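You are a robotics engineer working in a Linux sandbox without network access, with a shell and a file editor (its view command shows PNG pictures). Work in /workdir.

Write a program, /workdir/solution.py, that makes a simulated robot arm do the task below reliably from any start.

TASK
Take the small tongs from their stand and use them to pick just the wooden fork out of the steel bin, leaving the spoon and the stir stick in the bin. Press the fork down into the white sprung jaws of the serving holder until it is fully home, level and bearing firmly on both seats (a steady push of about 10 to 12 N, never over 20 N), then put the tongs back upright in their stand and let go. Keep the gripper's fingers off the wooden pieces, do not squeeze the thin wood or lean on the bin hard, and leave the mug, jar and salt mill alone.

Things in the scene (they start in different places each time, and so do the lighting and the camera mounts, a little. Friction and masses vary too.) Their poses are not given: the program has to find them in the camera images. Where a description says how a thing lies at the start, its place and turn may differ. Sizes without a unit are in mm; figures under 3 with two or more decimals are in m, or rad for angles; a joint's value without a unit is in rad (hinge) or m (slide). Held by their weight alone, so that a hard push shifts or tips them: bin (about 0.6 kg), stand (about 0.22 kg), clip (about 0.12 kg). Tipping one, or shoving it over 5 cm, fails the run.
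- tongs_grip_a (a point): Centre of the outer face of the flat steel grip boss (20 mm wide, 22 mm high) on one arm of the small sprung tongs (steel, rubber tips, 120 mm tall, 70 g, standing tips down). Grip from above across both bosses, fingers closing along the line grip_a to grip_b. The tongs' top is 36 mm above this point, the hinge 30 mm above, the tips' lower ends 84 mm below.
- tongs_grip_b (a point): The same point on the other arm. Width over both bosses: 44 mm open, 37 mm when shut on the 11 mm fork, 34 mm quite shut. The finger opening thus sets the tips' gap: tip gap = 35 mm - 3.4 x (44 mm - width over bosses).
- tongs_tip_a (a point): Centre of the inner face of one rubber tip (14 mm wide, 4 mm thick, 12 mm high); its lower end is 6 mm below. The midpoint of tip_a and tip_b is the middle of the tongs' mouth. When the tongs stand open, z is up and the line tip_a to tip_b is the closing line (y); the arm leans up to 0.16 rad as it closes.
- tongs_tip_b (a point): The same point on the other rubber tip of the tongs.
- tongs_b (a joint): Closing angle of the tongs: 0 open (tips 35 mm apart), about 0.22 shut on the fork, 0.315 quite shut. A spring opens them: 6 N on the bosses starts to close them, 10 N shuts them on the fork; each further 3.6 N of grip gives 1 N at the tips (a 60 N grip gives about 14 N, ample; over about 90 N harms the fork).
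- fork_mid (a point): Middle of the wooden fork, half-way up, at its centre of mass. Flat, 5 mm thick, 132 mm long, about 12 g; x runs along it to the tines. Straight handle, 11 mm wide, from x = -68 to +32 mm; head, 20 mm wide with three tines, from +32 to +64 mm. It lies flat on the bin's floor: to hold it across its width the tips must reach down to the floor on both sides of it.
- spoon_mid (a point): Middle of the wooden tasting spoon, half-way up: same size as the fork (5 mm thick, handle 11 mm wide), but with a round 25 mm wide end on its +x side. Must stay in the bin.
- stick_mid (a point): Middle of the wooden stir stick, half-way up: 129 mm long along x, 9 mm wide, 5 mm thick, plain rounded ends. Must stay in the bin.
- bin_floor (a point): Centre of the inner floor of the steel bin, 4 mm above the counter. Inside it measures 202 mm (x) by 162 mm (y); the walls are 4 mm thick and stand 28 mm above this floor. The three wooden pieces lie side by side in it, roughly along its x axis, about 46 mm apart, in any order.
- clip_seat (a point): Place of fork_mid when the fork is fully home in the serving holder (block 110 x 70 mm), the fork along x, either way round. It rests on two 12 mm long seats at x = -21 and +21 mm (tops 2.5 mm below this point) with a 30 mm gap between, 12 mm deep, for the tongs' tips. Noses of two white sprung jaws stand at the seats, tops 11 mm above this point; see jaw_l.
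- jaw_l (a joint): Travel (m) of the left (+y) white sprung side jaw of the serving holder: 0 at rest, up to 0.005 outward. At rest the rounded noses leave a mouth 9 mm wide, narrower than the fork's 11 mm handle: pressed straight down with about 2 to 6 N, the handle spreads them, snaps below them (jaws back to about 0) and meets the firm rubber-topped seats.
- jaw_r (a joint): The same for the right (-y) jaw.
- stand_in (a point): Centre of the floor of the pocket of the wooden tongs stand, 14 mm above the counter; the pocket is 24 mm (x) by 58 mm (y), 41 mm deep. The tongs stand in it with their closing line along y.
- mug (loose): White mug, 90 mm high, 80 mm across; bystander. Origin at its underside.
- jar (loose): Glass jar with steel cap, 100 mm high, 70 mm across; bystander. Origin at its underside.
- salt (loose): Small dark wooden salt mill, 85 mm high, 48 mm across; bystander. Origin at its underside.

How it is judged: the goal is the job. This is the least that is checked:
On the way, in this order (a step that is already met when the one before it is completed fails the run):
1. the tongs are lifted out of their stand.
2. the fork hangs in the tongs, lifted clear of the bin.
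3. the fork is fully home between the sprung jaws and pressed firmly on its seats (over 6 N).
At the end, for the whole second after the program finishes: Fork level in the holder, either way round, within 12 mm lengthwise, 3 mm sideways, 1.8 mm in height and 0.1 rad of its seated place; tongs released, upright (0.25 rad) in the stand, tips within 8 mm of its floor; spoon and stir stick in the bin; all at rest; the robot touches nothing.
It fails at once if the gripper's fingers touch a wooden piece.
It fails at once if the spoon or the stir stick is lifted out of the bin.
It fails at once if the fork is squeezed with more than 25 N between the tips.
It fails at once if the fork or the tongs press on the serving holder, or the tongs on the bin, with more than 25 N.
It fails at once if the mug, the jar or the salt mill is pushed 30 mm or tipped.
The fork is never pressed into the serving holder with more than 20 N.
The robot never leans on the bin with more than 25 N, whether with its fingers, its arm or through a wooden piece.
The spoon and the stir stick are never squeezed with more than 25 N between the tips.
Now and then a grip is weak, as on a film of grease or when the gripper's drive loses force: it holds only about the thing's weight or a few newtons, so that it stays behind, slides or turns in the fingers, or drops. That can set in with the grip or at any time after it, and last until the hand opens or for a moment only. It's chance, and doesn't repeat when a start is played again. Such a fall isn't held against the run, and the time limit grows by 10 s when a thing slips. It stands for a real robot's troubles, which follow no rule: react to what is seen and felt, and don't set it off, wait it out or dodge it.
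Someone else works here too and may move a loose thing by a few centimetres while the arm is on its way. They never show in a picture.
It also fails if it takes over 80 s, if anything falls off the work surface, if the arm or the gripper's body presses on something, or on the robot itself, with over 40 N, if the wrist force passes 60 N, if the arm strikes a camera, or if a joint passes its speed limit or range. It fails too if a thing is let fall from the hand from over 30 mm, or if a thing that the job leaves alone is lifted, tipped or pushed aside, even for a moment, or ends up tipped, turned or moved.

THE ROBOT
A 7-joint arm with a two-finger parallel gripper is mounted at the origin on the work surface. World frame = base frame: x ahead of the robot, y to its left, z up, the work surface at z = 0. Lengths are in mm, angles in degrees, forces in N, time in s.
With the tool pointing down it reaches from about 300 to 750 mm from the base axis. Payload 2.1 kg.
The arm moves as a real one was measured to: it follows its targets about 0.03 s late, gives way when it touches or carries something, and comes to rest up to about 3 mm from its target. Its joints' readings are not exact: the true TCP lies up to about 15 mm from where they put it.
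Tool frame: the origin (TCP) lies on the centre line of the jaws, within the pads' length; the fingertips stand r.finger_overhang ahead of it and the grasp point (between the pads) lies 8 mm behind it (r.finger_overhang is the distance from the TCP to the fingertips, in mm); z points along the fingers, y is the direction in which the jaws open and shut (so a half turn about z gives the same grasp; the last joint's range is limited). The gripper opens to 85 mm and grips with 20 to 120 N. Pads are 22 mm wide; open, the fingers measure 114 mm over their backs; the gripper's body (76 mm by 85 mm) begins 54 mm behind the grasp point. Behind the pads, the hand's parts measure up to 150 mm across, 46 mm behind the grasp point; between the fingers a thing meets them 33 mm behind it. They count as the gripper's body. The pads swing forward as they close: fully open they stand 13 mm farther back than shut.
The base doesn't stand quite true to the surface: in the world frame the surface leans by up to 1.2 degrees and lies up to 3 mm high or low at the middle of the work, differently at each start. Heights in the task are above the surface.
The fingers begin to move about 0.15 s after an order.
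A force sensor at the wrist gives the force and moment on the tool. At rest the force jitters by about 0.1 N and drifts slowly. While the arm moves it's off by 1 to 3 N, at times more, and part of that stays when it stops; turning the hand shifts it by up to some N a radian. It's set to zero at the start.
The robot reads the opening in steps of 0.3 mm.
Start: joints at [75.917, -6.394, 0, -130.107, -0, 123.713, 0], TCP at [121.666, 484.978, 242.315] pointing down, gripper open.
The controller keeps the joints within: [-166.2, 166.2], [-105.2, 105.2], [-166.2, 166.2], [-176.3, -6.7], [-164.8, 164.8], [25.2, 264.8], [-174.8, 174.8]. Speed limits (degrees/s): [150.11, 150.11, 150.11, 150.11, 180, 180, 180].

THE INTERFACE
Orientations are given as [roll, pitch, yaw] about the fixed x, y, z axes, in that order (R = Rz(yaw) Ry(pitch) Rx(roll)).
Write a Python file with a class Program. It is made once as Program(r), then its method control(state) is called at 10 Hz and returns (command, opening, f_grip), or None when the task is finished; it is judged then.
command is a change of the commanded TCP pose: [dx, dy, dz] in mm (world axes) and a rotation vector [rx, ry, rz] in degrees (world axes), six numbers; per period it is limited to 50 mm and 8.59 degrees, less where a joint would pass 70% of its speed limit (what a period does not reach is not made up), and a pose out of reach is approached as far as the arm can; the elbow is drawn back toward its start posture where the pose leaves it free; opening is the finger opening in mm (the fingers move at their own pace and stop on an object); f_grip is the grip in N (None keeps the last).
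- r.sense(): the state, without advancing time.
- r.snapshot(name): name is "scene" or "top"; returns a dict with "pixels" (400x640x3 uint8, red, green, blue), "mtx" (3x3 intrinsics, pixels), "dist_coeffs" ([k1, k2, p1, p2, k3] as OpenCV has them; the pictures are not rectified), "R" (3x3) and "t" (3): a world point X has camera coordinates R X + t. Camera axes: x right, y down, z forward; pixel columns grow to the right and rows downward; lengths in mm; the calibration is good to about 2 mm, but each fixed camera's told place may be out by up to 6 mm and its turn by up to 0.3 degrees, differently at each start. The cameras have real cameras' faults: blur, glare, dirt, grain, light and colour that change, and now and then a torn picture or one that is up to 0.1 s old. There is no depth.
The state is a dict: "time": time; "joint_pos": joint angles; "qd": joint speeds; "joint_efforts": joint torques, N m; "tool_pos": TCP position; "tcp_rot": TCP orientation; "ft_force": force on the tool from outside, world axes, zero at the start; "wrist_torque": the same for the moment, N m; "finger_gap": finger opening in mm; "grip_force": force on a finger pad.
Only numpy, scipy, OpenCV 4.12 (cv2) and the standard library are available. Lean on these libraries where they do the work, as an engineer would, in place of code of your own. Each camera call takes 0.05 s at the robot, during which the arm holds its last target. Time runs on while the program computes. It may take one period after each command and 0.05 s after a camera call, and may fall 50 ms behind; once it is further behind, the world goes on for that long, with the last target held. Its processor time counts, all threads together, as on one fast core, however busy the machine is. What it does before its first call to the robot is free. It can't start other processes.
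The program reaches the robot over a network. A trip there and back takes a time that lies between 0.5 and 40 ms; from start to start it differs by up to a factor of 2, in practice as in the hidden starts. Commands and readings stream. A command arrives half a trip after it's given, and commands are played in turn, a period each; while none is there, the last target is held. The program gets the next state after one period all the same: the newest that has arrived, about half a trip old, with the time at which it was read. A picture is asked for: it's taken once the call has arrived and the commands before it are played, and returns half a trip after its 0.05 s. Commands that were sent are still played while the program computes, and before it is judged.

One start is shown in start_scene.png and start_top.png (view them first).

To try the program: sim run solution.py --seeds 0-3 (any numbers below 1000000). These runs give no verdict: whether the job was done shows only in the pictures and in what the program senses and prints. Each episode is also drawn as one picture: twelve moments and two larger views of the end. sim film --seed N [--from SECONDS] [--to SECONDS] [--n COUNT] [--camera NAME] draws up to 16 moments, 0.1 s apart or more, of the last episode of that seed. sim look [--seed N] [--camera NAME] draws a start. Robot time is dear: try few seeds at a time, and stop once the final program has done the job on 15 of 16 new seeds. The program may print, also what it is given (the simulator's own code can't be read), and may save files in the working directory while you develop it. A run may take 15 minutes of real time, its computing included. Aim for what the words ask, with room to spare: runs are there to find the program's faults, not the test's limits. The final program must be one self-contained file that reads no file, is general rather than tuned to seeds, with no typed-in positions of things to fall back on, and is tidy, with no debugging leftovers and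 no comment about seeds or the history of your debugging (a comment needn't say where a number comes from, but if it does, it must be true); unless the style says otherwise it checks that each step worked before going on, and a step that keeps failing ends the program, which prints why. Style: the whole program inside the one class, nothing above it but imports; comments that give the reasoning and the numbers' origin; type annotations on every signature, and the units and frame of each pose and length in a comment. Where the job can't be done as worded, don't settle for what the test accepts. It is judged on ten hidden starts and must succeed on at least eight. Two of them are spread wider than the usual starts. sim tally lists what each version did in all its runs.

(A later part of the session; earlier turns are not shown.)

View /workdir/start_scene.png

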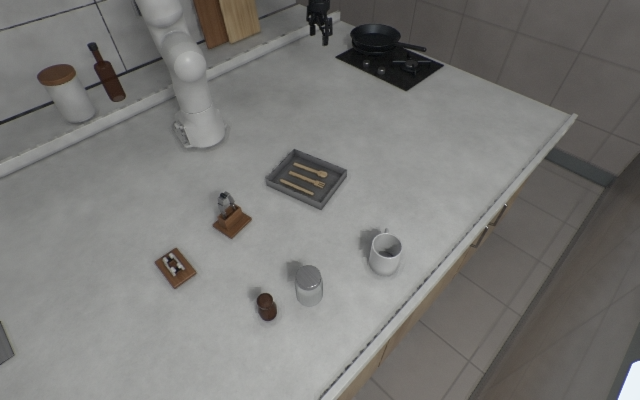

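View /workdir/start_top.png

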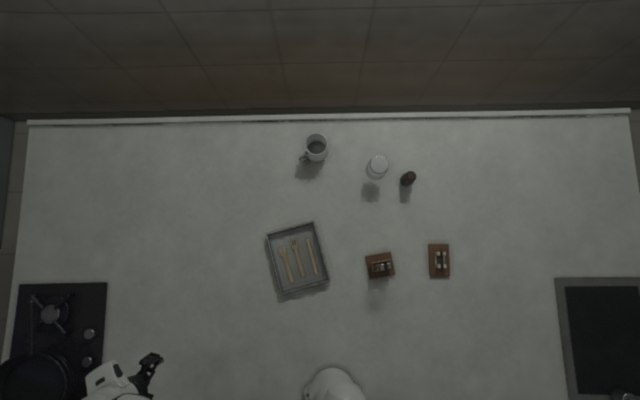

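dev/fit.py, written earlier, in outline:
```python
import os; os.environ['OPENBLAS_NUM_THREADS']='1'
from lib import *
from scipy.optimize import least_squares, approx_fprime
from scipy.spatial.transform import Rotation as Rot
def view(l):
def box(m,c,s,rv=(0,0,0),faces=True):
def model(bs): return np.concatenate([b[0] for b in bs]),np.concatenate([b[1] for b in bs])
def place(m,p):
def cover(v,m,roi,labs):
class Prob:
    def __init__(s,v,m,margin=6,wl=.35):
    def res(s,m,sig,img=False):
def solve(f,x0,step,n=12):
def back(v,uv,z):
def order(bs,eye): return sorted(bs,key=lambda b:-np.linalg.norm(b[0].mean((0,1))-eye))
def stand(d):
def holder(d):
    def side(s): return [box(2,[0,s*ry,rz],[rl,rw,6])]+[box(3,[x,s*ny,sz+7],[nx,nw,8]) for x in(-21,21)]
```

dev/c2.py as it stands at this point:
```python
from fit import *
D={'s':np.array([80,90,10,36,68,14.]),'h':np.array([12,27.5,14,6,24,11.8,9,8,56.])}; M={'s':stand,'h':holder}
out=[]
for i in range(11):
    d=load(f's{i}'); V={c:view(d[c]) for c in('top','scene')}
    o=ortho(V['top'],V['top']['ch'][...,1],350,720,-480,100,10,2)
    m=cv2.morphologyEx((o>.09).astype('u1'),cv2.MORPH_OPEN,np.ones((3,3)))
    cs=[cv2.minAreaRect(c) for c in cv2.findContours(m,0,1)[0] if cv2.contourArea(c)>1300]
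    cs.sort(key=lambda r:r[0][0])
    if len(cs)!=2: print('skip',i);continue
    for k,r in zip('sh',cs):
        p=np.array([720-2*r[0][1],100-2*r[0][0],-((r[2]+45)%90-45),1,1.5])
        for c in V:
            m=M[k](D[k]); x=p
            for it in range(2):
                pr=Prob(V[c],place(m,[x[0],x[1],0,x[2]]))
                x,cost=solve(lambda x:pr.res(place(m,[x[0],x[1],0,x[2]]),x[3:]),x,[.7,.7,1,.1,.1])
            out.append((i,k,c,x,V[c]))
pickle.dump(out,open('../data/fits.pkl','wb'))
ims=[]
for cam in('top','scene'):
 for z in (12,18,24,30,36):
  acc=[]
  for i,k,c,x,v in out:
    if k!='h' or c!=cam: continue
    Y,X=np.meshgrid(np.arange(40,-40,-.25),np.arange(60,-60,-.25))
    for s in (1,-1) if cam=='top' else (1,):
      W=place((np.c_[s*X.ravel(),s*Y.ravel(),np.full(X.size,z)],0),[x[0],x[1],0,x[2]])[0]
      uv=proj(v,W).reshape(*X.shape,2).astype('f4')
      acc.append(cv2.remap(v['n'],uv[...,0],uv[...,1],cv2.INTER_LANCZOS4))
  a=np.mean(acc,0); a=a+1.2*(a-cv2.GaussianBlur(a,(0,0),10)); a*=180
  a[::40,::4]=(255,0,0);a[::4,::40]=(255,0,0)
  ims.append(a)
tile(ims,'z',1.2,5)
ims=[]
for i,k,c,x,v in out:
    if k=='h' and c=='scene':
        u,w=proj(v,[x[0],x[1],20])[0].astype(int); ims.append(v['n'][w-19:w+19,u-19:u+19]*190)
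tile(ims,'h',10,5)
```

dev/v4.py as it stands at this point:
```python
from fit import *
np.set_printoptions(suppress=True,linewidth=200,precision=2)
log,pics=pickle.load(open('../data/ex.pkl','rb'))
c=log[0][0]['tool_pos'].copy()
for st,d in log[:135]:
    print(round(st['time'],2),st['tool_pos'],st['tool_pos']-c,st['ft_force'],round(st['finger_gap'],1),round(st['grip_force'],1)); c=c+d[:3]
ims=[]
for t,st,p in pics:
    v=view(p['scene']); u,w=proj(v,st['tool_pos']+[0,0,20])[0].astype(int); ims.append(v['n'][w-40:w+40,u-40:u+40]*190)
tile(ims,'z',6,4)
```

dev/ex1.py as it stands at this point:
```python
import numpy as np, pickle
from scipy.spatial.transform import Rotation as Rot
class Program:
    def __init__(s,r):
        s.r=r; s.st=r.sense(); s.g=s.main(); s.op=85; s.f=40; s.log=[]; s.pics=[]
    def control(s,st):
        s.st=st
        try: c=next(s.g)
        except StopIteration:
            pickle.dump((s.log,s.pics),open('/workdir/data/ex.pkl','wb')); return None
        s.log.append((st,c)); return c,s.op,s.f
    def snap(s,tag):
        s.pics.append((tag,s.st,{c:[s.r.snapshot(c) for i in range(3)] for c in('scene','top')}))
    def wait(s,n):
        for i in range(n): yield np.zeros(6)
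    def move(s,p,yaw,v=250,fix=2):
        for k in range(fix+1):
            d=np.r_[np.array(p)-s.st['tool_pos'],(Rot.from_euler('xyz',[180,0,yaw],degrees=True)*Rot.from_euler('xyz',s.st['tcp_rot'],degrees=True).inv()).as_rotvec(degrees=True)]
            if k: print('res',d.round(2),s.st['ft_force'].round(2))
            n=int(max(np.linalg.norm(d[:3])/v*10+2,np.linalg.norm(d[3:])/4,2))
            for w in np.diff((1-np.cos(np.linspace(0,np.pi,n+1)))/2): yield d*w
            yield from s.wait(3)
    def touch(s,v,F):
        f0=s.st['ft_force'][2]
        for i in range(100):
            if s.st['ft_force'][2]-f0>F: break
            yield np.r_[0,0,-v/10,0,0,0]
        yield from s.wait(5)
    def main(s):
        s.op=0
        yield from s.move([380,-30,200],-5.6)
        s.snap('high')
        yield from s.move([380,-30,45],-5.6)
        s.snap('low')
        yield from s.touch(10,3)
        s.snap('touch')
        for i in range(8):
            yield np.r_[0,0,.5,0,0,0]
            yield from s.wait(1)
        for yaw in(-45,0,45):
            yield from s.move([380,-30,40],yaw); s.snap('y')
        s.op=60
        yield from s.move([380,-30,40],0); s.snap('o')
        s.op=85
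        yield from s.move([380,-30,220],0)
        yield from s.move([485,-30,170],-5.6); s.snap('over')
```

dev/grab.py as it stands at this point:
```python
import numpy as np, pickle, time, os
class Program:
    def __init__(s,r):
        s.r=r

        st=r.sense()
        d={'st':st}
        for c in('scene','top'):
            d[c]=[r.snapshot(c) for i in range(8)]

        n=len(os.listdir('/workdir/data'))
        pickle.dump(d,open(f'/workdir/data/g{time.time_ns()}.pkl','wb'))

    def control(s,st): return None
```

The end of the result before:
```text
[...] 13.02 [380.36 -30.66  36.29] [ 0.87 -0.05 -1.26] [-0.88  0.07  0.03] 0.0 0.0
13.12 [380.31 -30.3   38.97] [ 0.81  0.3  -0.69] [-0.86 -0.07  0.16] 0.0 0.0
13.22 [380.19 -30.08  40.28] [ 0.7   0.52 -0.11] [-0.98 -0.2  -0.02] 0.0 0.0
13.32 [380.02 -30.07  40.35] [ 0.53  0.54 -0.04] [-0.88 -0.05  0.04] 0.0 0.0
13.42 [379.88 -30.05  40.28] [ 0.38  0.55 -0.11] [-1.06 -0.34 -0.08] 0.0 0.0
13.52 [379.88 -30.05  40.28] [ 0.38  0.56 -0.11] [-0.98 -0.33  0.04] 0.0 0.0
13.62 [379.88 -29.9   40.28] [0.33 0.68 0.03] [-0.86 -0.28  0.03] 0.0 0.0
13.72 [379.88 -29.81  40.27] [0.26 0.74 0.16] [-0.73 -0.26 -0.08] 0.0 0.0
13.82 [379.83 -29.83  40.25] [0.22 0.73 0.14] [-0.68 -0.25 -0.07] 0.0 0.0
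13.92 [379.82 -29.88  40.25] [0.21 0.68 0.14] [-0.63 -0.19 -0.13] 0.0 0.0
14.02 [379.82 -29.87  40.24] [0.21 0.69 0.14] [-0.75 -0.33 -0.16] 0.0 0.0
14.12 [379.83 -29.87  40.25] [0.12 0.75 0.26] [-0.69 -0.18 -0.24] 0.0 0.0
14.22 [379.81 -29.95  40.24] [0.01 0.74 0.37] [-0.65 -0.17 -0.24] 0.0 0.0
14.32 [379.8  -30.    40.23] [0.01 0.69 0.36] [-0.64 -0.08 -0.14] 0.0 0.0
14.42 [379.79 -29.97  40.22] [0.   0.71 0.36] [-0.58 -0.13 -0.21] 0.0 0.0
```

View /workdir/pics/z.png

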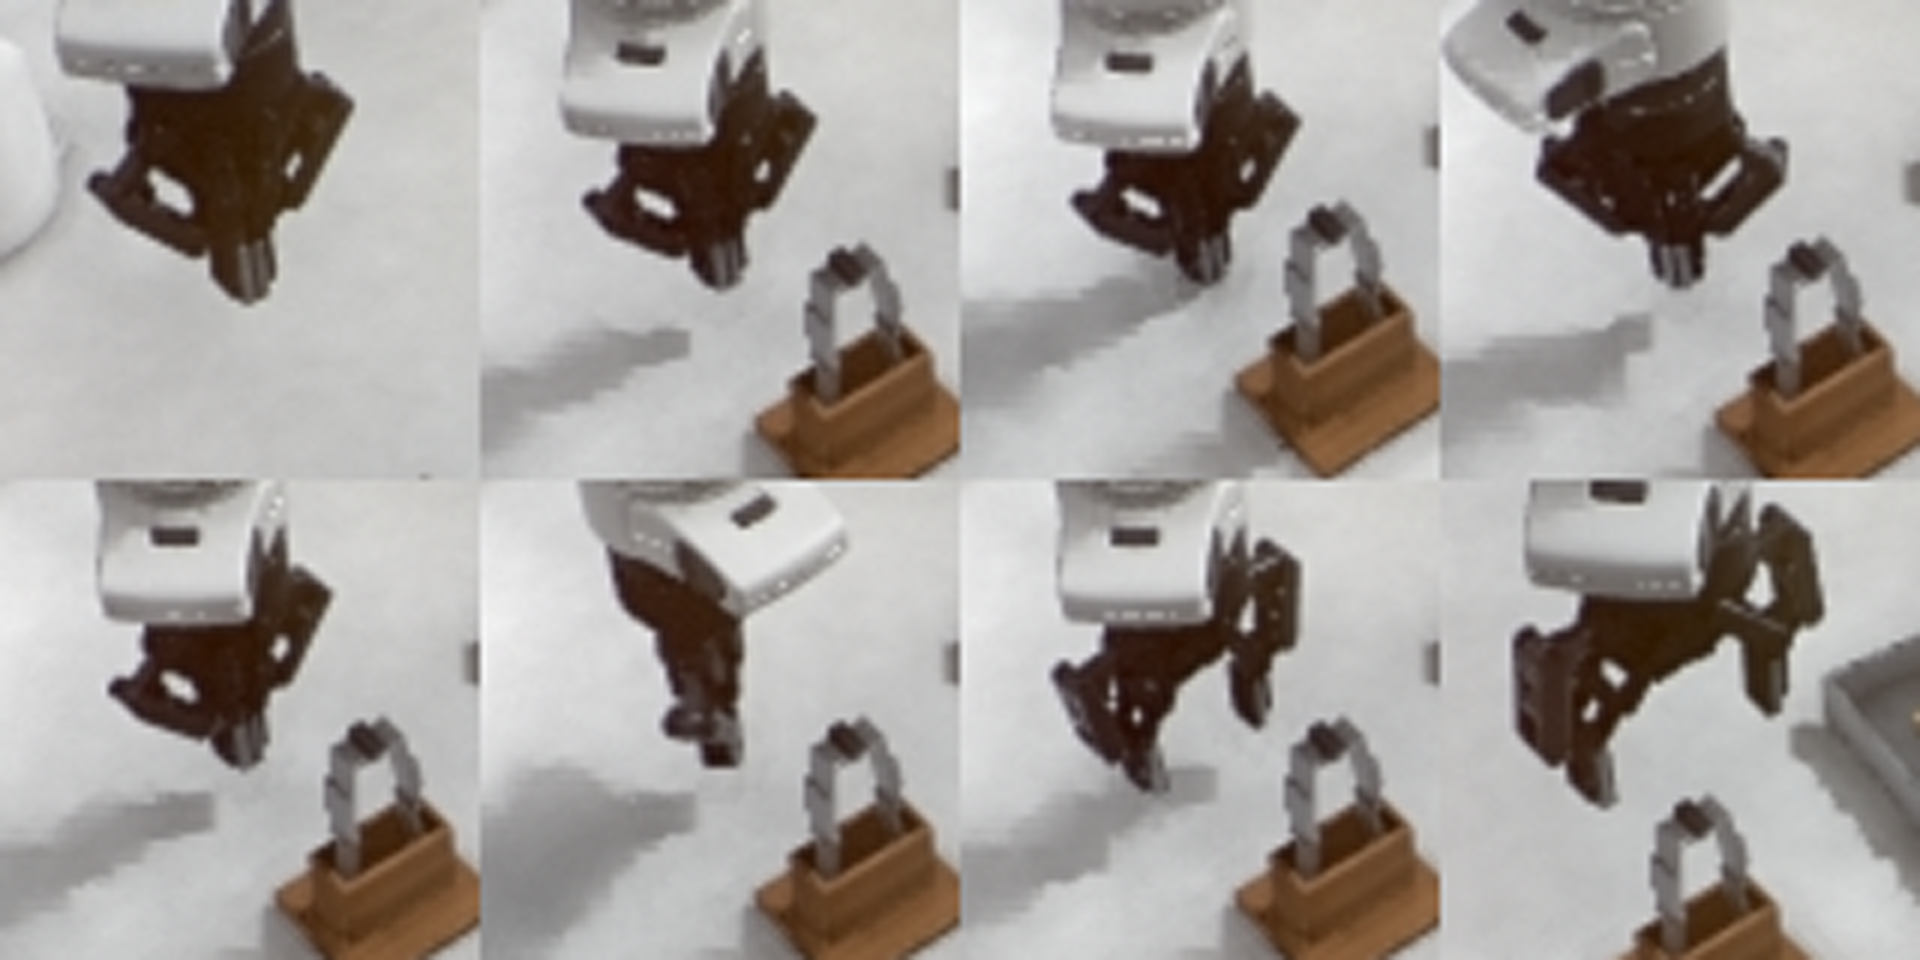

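```bash
cd /workdir/dev; cat > c3.py <<'E'
from fit import *
np.set_printoptions(suppress=True,linewidth=200,precision=2)
out=pickle.load(open('../data/fits.pkl','rb'))
def holder(d):
    h,ry,rw,rz,rl,ny,nw,nz,sw,nx=d
    bs=[box(0,[0,0,h/2],[110,70,h])]
    def rail(s): return [box(2,[0,s*ry,rz],[rl,rw,6])]
    def post(x,s): return [box(3,[x,s*(ry-1),25],[nx,4,12]),box(4,[x,s*ny,nz],[nx,nw*.9,nw*.9])]
    bs+=rail(1)+post(-21,1)+post(21,1)+[box(1,[x,0,18],[12,sw,12],faces=False) for x in(-21,21)]+rail(-1)+post(-21,-1)+post(21,-1)
    return model(bs)
def stand(d):
    px,py,ph,wx,wy,aw,ay,by,bt=d
    bs=[box(0,[0,0,ph/2],[px,py,ph]),box(1,[0,0,(55+ph)/2],[wx,wy,55-ph]),box(2,[0,0,55],[24,58,.01],faces=False)]
    for s in(1,-1):
        bs+=[box(3,[0,s*ay,71],[aw,3,32]),box(3,[0,s*by,98],[20,bt,22]),box(5,[0,s*12,119],[aw,3,23],(s*30,0,0))]
    bs+=[box(4,[0,0,128],[20,11,11],faces=False)]
    return model(bs)
D={'h':np.array([12,14.5,4,16,54,9.5,10,32.5,22,12.]),'s':np.array([80,90,10,36,68,14,19,19,6.])};M={'s':stand,'h':holder}
for k in 'hs':
  m=M[k](D[k]); P=[]
  for i,kk,c,x,v in out:
    if kk==k: P.append([Prob(v,place(m,[x[0],x[1],0,x[2]]),wl=.3),np.r_[x[:3],.8,1.5],c])
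  def pose():
    for q in P: q[1],_=solve(lambda x:q[0].res(place(m,[x[0],x[1],0,x[2]]),x[3:]),q[1],[.7,.7,1,.1,.1])
  pose()
  for it in range(4):
    def f(z):
        m=M[k](z[2:]); return np.concatenate([pr.res(place(m,[x[0]+z[0]*(c=='scene'),x[1]+z[1]*(c=='scene'),0,x[2]]),x[3:]) for pr,x,c in P])
    z,c=solve(f,np.r_[0,0,D[k]],[.7]*(2+len(D[k])),10); D[k]=z[2:];print(k,z.round(1),c)
    m=M[k](D[k]); pose()
  print(np.array([np.r_[a[1][:3]-b[1][:3],a[1][3:],b[1][3:]] for a,b in zip(P[::2],P[1::2])]))
  tile([pr.res(place(m,[x[0],x[1],0,x[2]]),x[3:],True) for pr,x,c in P[:10]],k)
E
time python3 c3.py
cat > c4.py <<'E'
from fit import *
np.set_printoptions(suppress=True,linewidth=200,precision=2)
log,pics=pickle.load(open('../data/ex.pkl','rb'))
def link(m,a,b,w,t):
    a=np.array(a);b=np.array(b);d=b-a
    return box(m,[0,*(a+b)/2],[w,t,np.linalg.norm(d)],(-np.degrees(np.arctan2(d[0],d[1])),0,0),faces=False)
def hand(d,g):
    bw,bt,bz,kw,kt,ky,cw,ct,sw,stt,cy,cz=d
    vy=g/2-5.7; vz=np.sqrt(57.5**2-vy**2); tip=-11+57.2-vz
    ang=np.arctan2(44,37)-np.arctan2(vz,vy)
    bs=[box(0,[0,0,100],[60,75,50],faces=False)]
    for s in(1,-1):
        F=lambda y,z:(s*y,z)
        el=(30.6+cy*np.cos(ang)+cz*np.sin(-ang)*1, 96.9+cz*np.cos(ang)+cy*np.sin(ang))
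        kn=(g/2+ky,tip+51)
        bs+=[link(0,F(30.6,96.9),F(*el),cw,ct),link(0,F(*el),F(*kn),cw,ct),link(0,F(13.2,90.9),F(g/2+7.5,tip+44.5),sw,stt),
             link(0,F(*kn),F(g/2+7.5,tip+44.5),kw,kt),box(0,[0,s*(g/2+6.5+bt/2),tip+(bz+44)/2],[bw,bt,44-bz],faces=False),box(1,[0,s*(g/2+3.25),tip+18.75],[22,6.5,37.5],faces=False)]
    return bs
def put(bs,st,off,eye):
    R=Rot.from_euler('xyz',st['tcp_rot'],degrees=True).as_matrix()@np.diag([1,-1,-1])
    return model(order([(b[0]@R.T+st['tool_pos']+off,b[1]) for b in bs],eye))
d=np.array([20,7,3,20,12,25.5,27,10,35,10,31.5,6.])
P=[]
for t,st,p in pics:
    v=view(p['scene']); bs=hand(d,st['finger_gap'])
    pr=Prob(v,put(bs,st,0,v['eye']),wl=1); pr.w=(.3,0)
    x0,y0,x1,y1=pr.roi; yy,xx=np.mgrid[y0:y1,x0:x1]
    a,b=proj(v,[st['tool_pos'],st['tool_pos']+[0,0,70]]); 
    pr.mask&=(xx-b[0])*(a-b)[0]+(yy-b[1])*(a-b)[1]>0
    P.append([pr,st,np.array([0,0,.8])])
def r(q,d,x,img=False): return q[0].res(put(hand(d,q[1]['finger_gap']),q[1],np.r_[x[:2],-2.6],q[0].v['eye']),[x[2],1],img)
for it in range(4):
    for q in P: q[2],c=solve(lambda x:r(q,d,x),q[2],[.7,.7,.1],20)
    print(np.array([q[2] for q in P]).T)
    d,c=solve(lambda d:np.concatenate([r(q,d,q[2]) for q in P]),d,[.7]*len(d)); print(d,c)
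tile([(lambda i:i[:,:i.shape[1]//2])(r(q,d,q[2],True)) for q in P],'z',4,3)
E
python3 c4.py
```

View /workdir/pics/z.png

View /workdir/pics/h.png

```text
h [ 0.1  0.  11.9 14.3  5.6 15.2 54.   9.  10.8 33.1 21.9 12.4] 7.983849582908689
h [-0.  -0.  11.9 14.3  5.6 15.2 54.   9.  10.8 33.1 21.9 12.4] 7.904561171400274
h [-0.  -0.  11.9 14.3  5.6 15.2 54.   9.  10.8 33.1 21.9 12.4] 7.895416087580378
h [-0.  -0.  11.9 14.3  5.6 15.2 54.   9.  10.8 33.1 21.9 12.4] 7.88650451894037
[[  3.81  -1.03   0.08   0.73   2.56   0.92   1.35]
 [-10.46  10.36   1.1    1.     2.75   0.94   1.42]
 [  1.85   1.75  -0.17   1.02   2.54   1.05   1.47]
 [ -6.5   -4.04   0.27   0.97   2.66   0.95   1.46]
 [  9.3    1.33   0.13   1.18   2.31   0.88   1.23]
 [ -7.6    7.84  -0.01   0.96   3.36   1.13   1.61]
 [  1.11   0.8    0.55   1.03   2.37   1.02   1.27]
 [ -2.4    0.41   0.59   1.24   2.53   0.91   1.71]
 [-11.57   2.28  -0.07   1.14   2.36   0.9    1.38]
 [  6.59   3.09   0.42   0.97   2.35   1.15   1.55]
 [ -6.58   0.09   0.73   1.2    2.34   1.02   1.44]]
s [-0.3  0.2 80.6 90.7  9.3 32.8 66.8 13.6 19.1 19.6  2.2] 11.334063470182365
s [ 0.   0.  80.6 90.7  9.3 32.8 66.8 13.6 19.1 19.6  2.2] 11.251367279085546
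s [-0.  -0.  80.6 90.7  9.3 32.8 66.8 13.6 19.1 19.6  2.2] 11.227774315060765
s [ 0.   0.  80.6 90.7  9.3 32.8 66.8 13.6 19.1 19.6  2.2] 11.224139709825566
[[ 6.93 -3.69  1.6   2.26  2.63  1.08  1.26]
 [-9.9   8.51  0.4   2.25  3.28  1.04  1.31]
 [ 5.11 -0.54 -1.24  1.06  2.3   1.2   1.39]
 [-3.32 -1.53 -2.47  1.36  2.8   1.73  1.78]
 [ 7.94 -1.23 -0.34  2.59  2.23  1.26  1.15]
 [-1.39  3.44 -1.34  1.08  3.07  1.16  1.31]
 [ 2.73 -1.44  0.39  1.36  2.15  1.01  1.21]
 [ 2.54 -2.99  1.25  1.81  2.14  1.08  1.47]
 [-9.3   3.91 -1.54  1.57  2.75  1.75  1.49]
 [ 7.34 -0.01  0.62  1.24  2.52  1.51  1.32]
 [-3.88 -4.71 -0.86  2.24  2.57  1.15  1.41]]
[[ -9.45 -13.   -12.45 -10.93 -12.   -16.91 -15.65 -13.39]
 [  1.81   2.02   1.73   3.86   2.1    6.85   4.45   4.51]
 [  0.63   0.73   0.83   0.56   0.63   1.34   0.92   0.65]]
[18.53  5.77  6.81 17.63 18.16 27.16 26.62  9.09 30.22 14.76 32.59  2.89] 2.44821912260033
[[ -9.95 -12.05 -11.91 -11.61 -11.89 -17.36 -15.19 -12.4 ]
 [  2.85   2.24   2.03   4.     2.54   5.97   4.79   4.  ]
 [  0.54   0.53   0.53   0.56   0.47   0.74   0.67   0.57]]
[18.78  5.62  7.7  18.11 17.52 27.57 25.46  9.45 28.58 15.38 33.29  2.11] 2.3601750894954887
[[ -9.82 -11.98 -11.92 -11.61 -12.   -17.46 -15.26 -12.39]
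 [  2.81   2.54   2.06   4.     2.66   5.95   4.81   4.  ]
 [  0.5    0.47   0.53   0.56   0.52   0.74   0.67   0.57]]
[18.78  5.62  7.7  18.11 17.52 27.57 25.46  9.45 28.58 15.38 33.29  2.11] 2.354315638760045
[[ -9.82 -11.98 -12.   -11.61 -12.23 -17.47 -15.27 -12.38]
 [  2.81   2.54   2.3    4.     2.7    5.95   4.81   3.99]
 [  0.5    0.47   0.53   0.56   0.52   0.74   0.67   0.57]]
[18.78  5.62  7.7  18.11 17.52 27.57 25.46  9.45 28.58 15.38 33.29  2.11] 2.352078272237177

real	0m21.266s
user	0m20.351s
sys	0m0.668s
```

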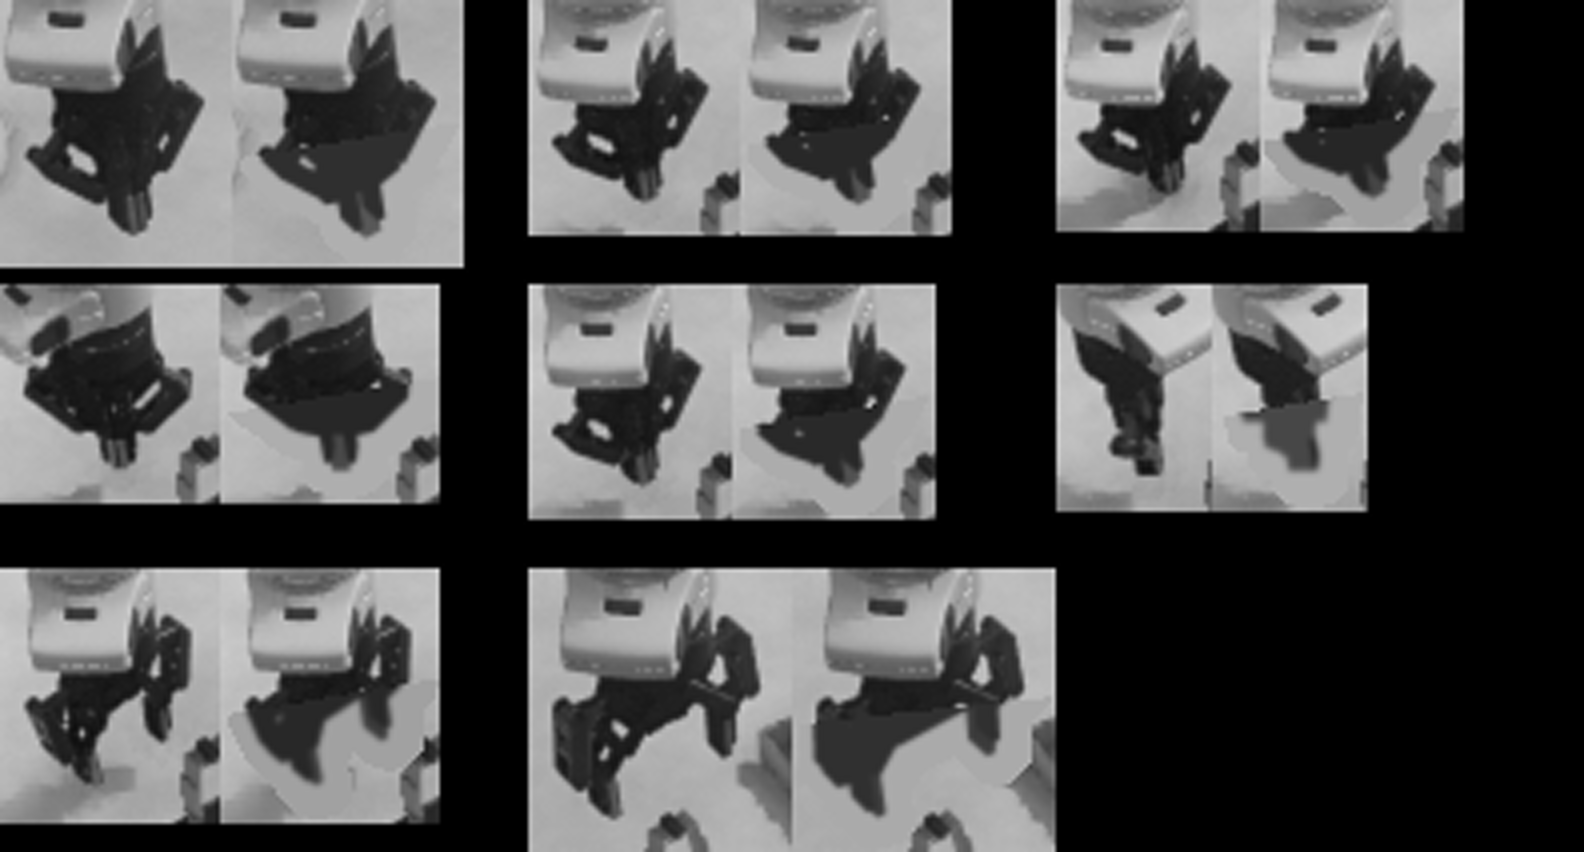

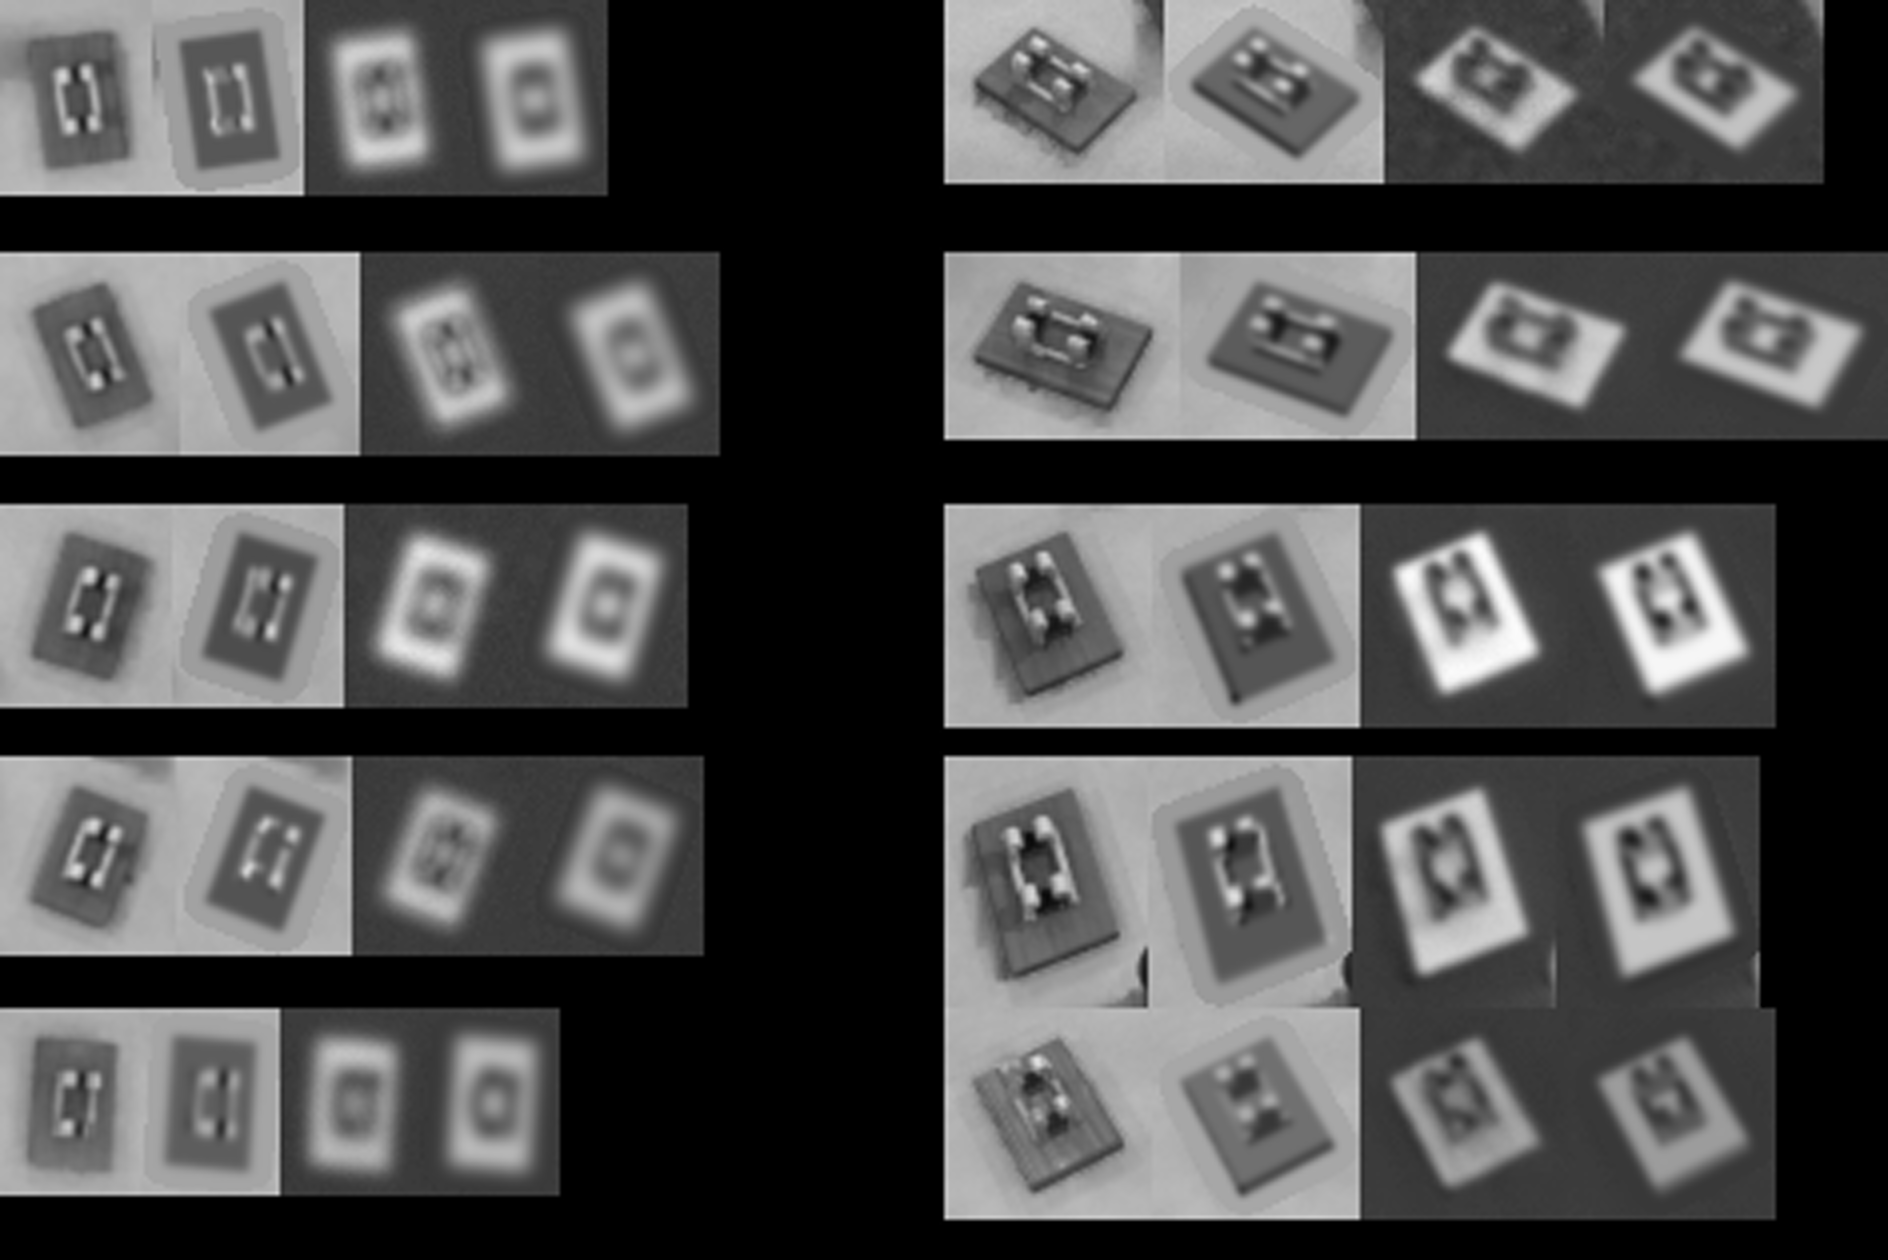

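```bash
cd /workdir/dev; python3 - <<'E'
s=open('ex1.py').read()
s=s[:s.index('    def main')]+'''    def main(s):
        for yaw in(-60,-35,-10,15,120):
            if yaw==120: yaw=40
            yield from s.move([400,-240,210],yaw,fix=0)
            for g in(0,38,85):
                s.op=g; yield from s.wait(9); s.snap('g')
'''
open('ex2.py','w').write(s)
E
cd ..; sim run dev/ex2.py --seeds 7; cd dev; cat > v5.py <<'E'
from fit import *
log,pics=pickle.load(open('../data/ex.pkl','rb'))
ims=[]
for t,st,p in pics[:12]:
    v=view(p['scene'])
    R=Rot.from_euler('xyz',st['tcp_rot'],degrees=True).as_matrix()@np.diag([1,-1,-1])
    Y,Z=np.meshgrid(np.arange(-90,90,.4),np.arange(130,-40,-.4))
    uv=proj(v,np.c_[0*Y.ravel(),Y.ravel(),Z.ravel()]@R.T+st['tool_pos']).reshape(*Y.shape,2).astype('f4')
    a=np.clip(cv2.remap(v['n'],uv[...,0],uv[...,1],cv2.INTER_CUBIC),0,2)**.7*200
    a[::25,::4]=(255,0,0);a[::4,::25]=(255,0,0); ims.append(a)
tile(ims,'z',1,3)
E
python3 v5.py
```

View /workdir/pics/z.png

```text
seed 7: stopped at 26.03 s: the program stopped with an error, or used up its computing time (26.03 s)
  peaks (forces smoothed over 0.04 s; joint_speed as a share of its limit): {'wrist_N': 0.86, 'joint_speed': 0.36}
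  printed:
    Traceback (most recent call last):
      File "/workdir/dev/ex2.py", line 8, in control
        try: c=next(s.g)
               ~~~~^^^^^
    StopIteration
    
    During handling of the above exception, another exception occurred:
    
    Traceback (most recent call last):
      File "/workdir/dev/ex2.py", line 10, in control
        pickle.dump((s.log,s.pics),open('/workdir/data/ex.pkl','wb')); return None
        ~~~~~~~~~~~^^^^^^^^^^^^^^^^^^^^^^^^^^^^^^^^^^^^^^^^^^^^^^^^^^
    OSError: [Errno 27] File too large
seed 7 drawn, picture: /workdir/pics/film_16_7.png
1 run
Traceback (most recent call last):
  File "/workdir/dev/v5.py", line 2, in <module>
    log,pics=pickle.load(open('../data/ex.pkl','rb'))
             ~~~~~~~~~~~^^^^^^^^^^^^^^^^^^^^^^^^^^^^^
_pickle.UnpicklingError: pickle data was truncated
```

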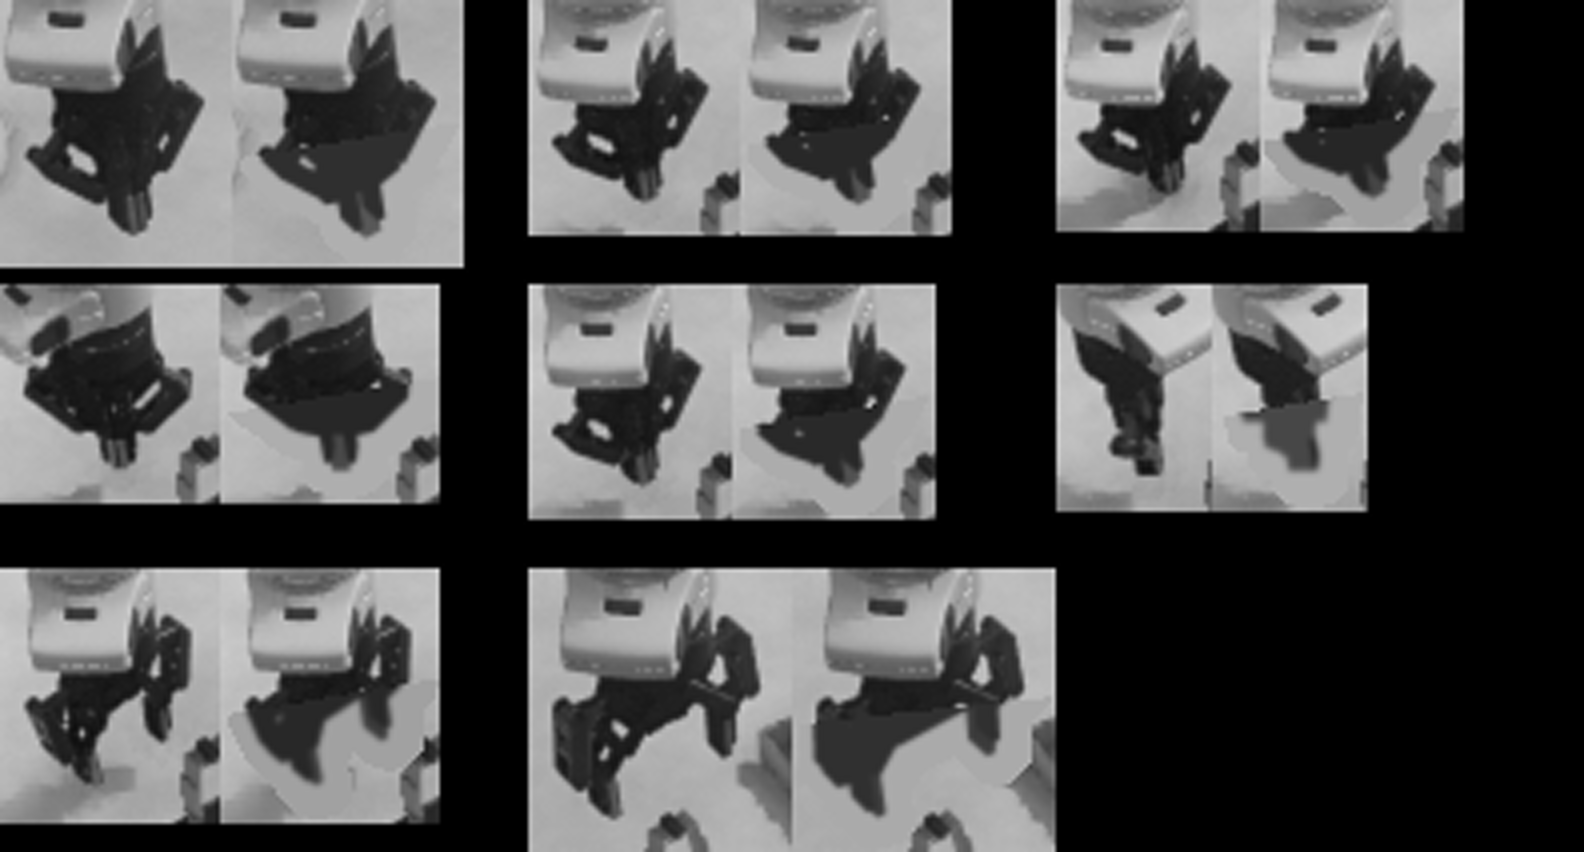

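```bash
cd /workdir/dev; ls -l ../data/ex.pkl; sed -i "s/for c in('scene','top')/for c in('scene',)/" ex2.py; cd ..; sim run dev/ex2.py --seeds 7; cd dev; python3 v5.py
```

View /workdir/pics/z.png

```text
-rw-r--r-- 1 agent agent 67108864 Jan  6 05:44 ../data/ex.pkl
seed 7: ran (24.68 s)
  peaks (forces smoothed over 0.04 s; joint_speed as a share of its limit): {'wrist_N': 0.86, 'joint_speed': 0.36}
seed 7 drawn, picture: /workdir/pics/film_17_7.png
1 run
```

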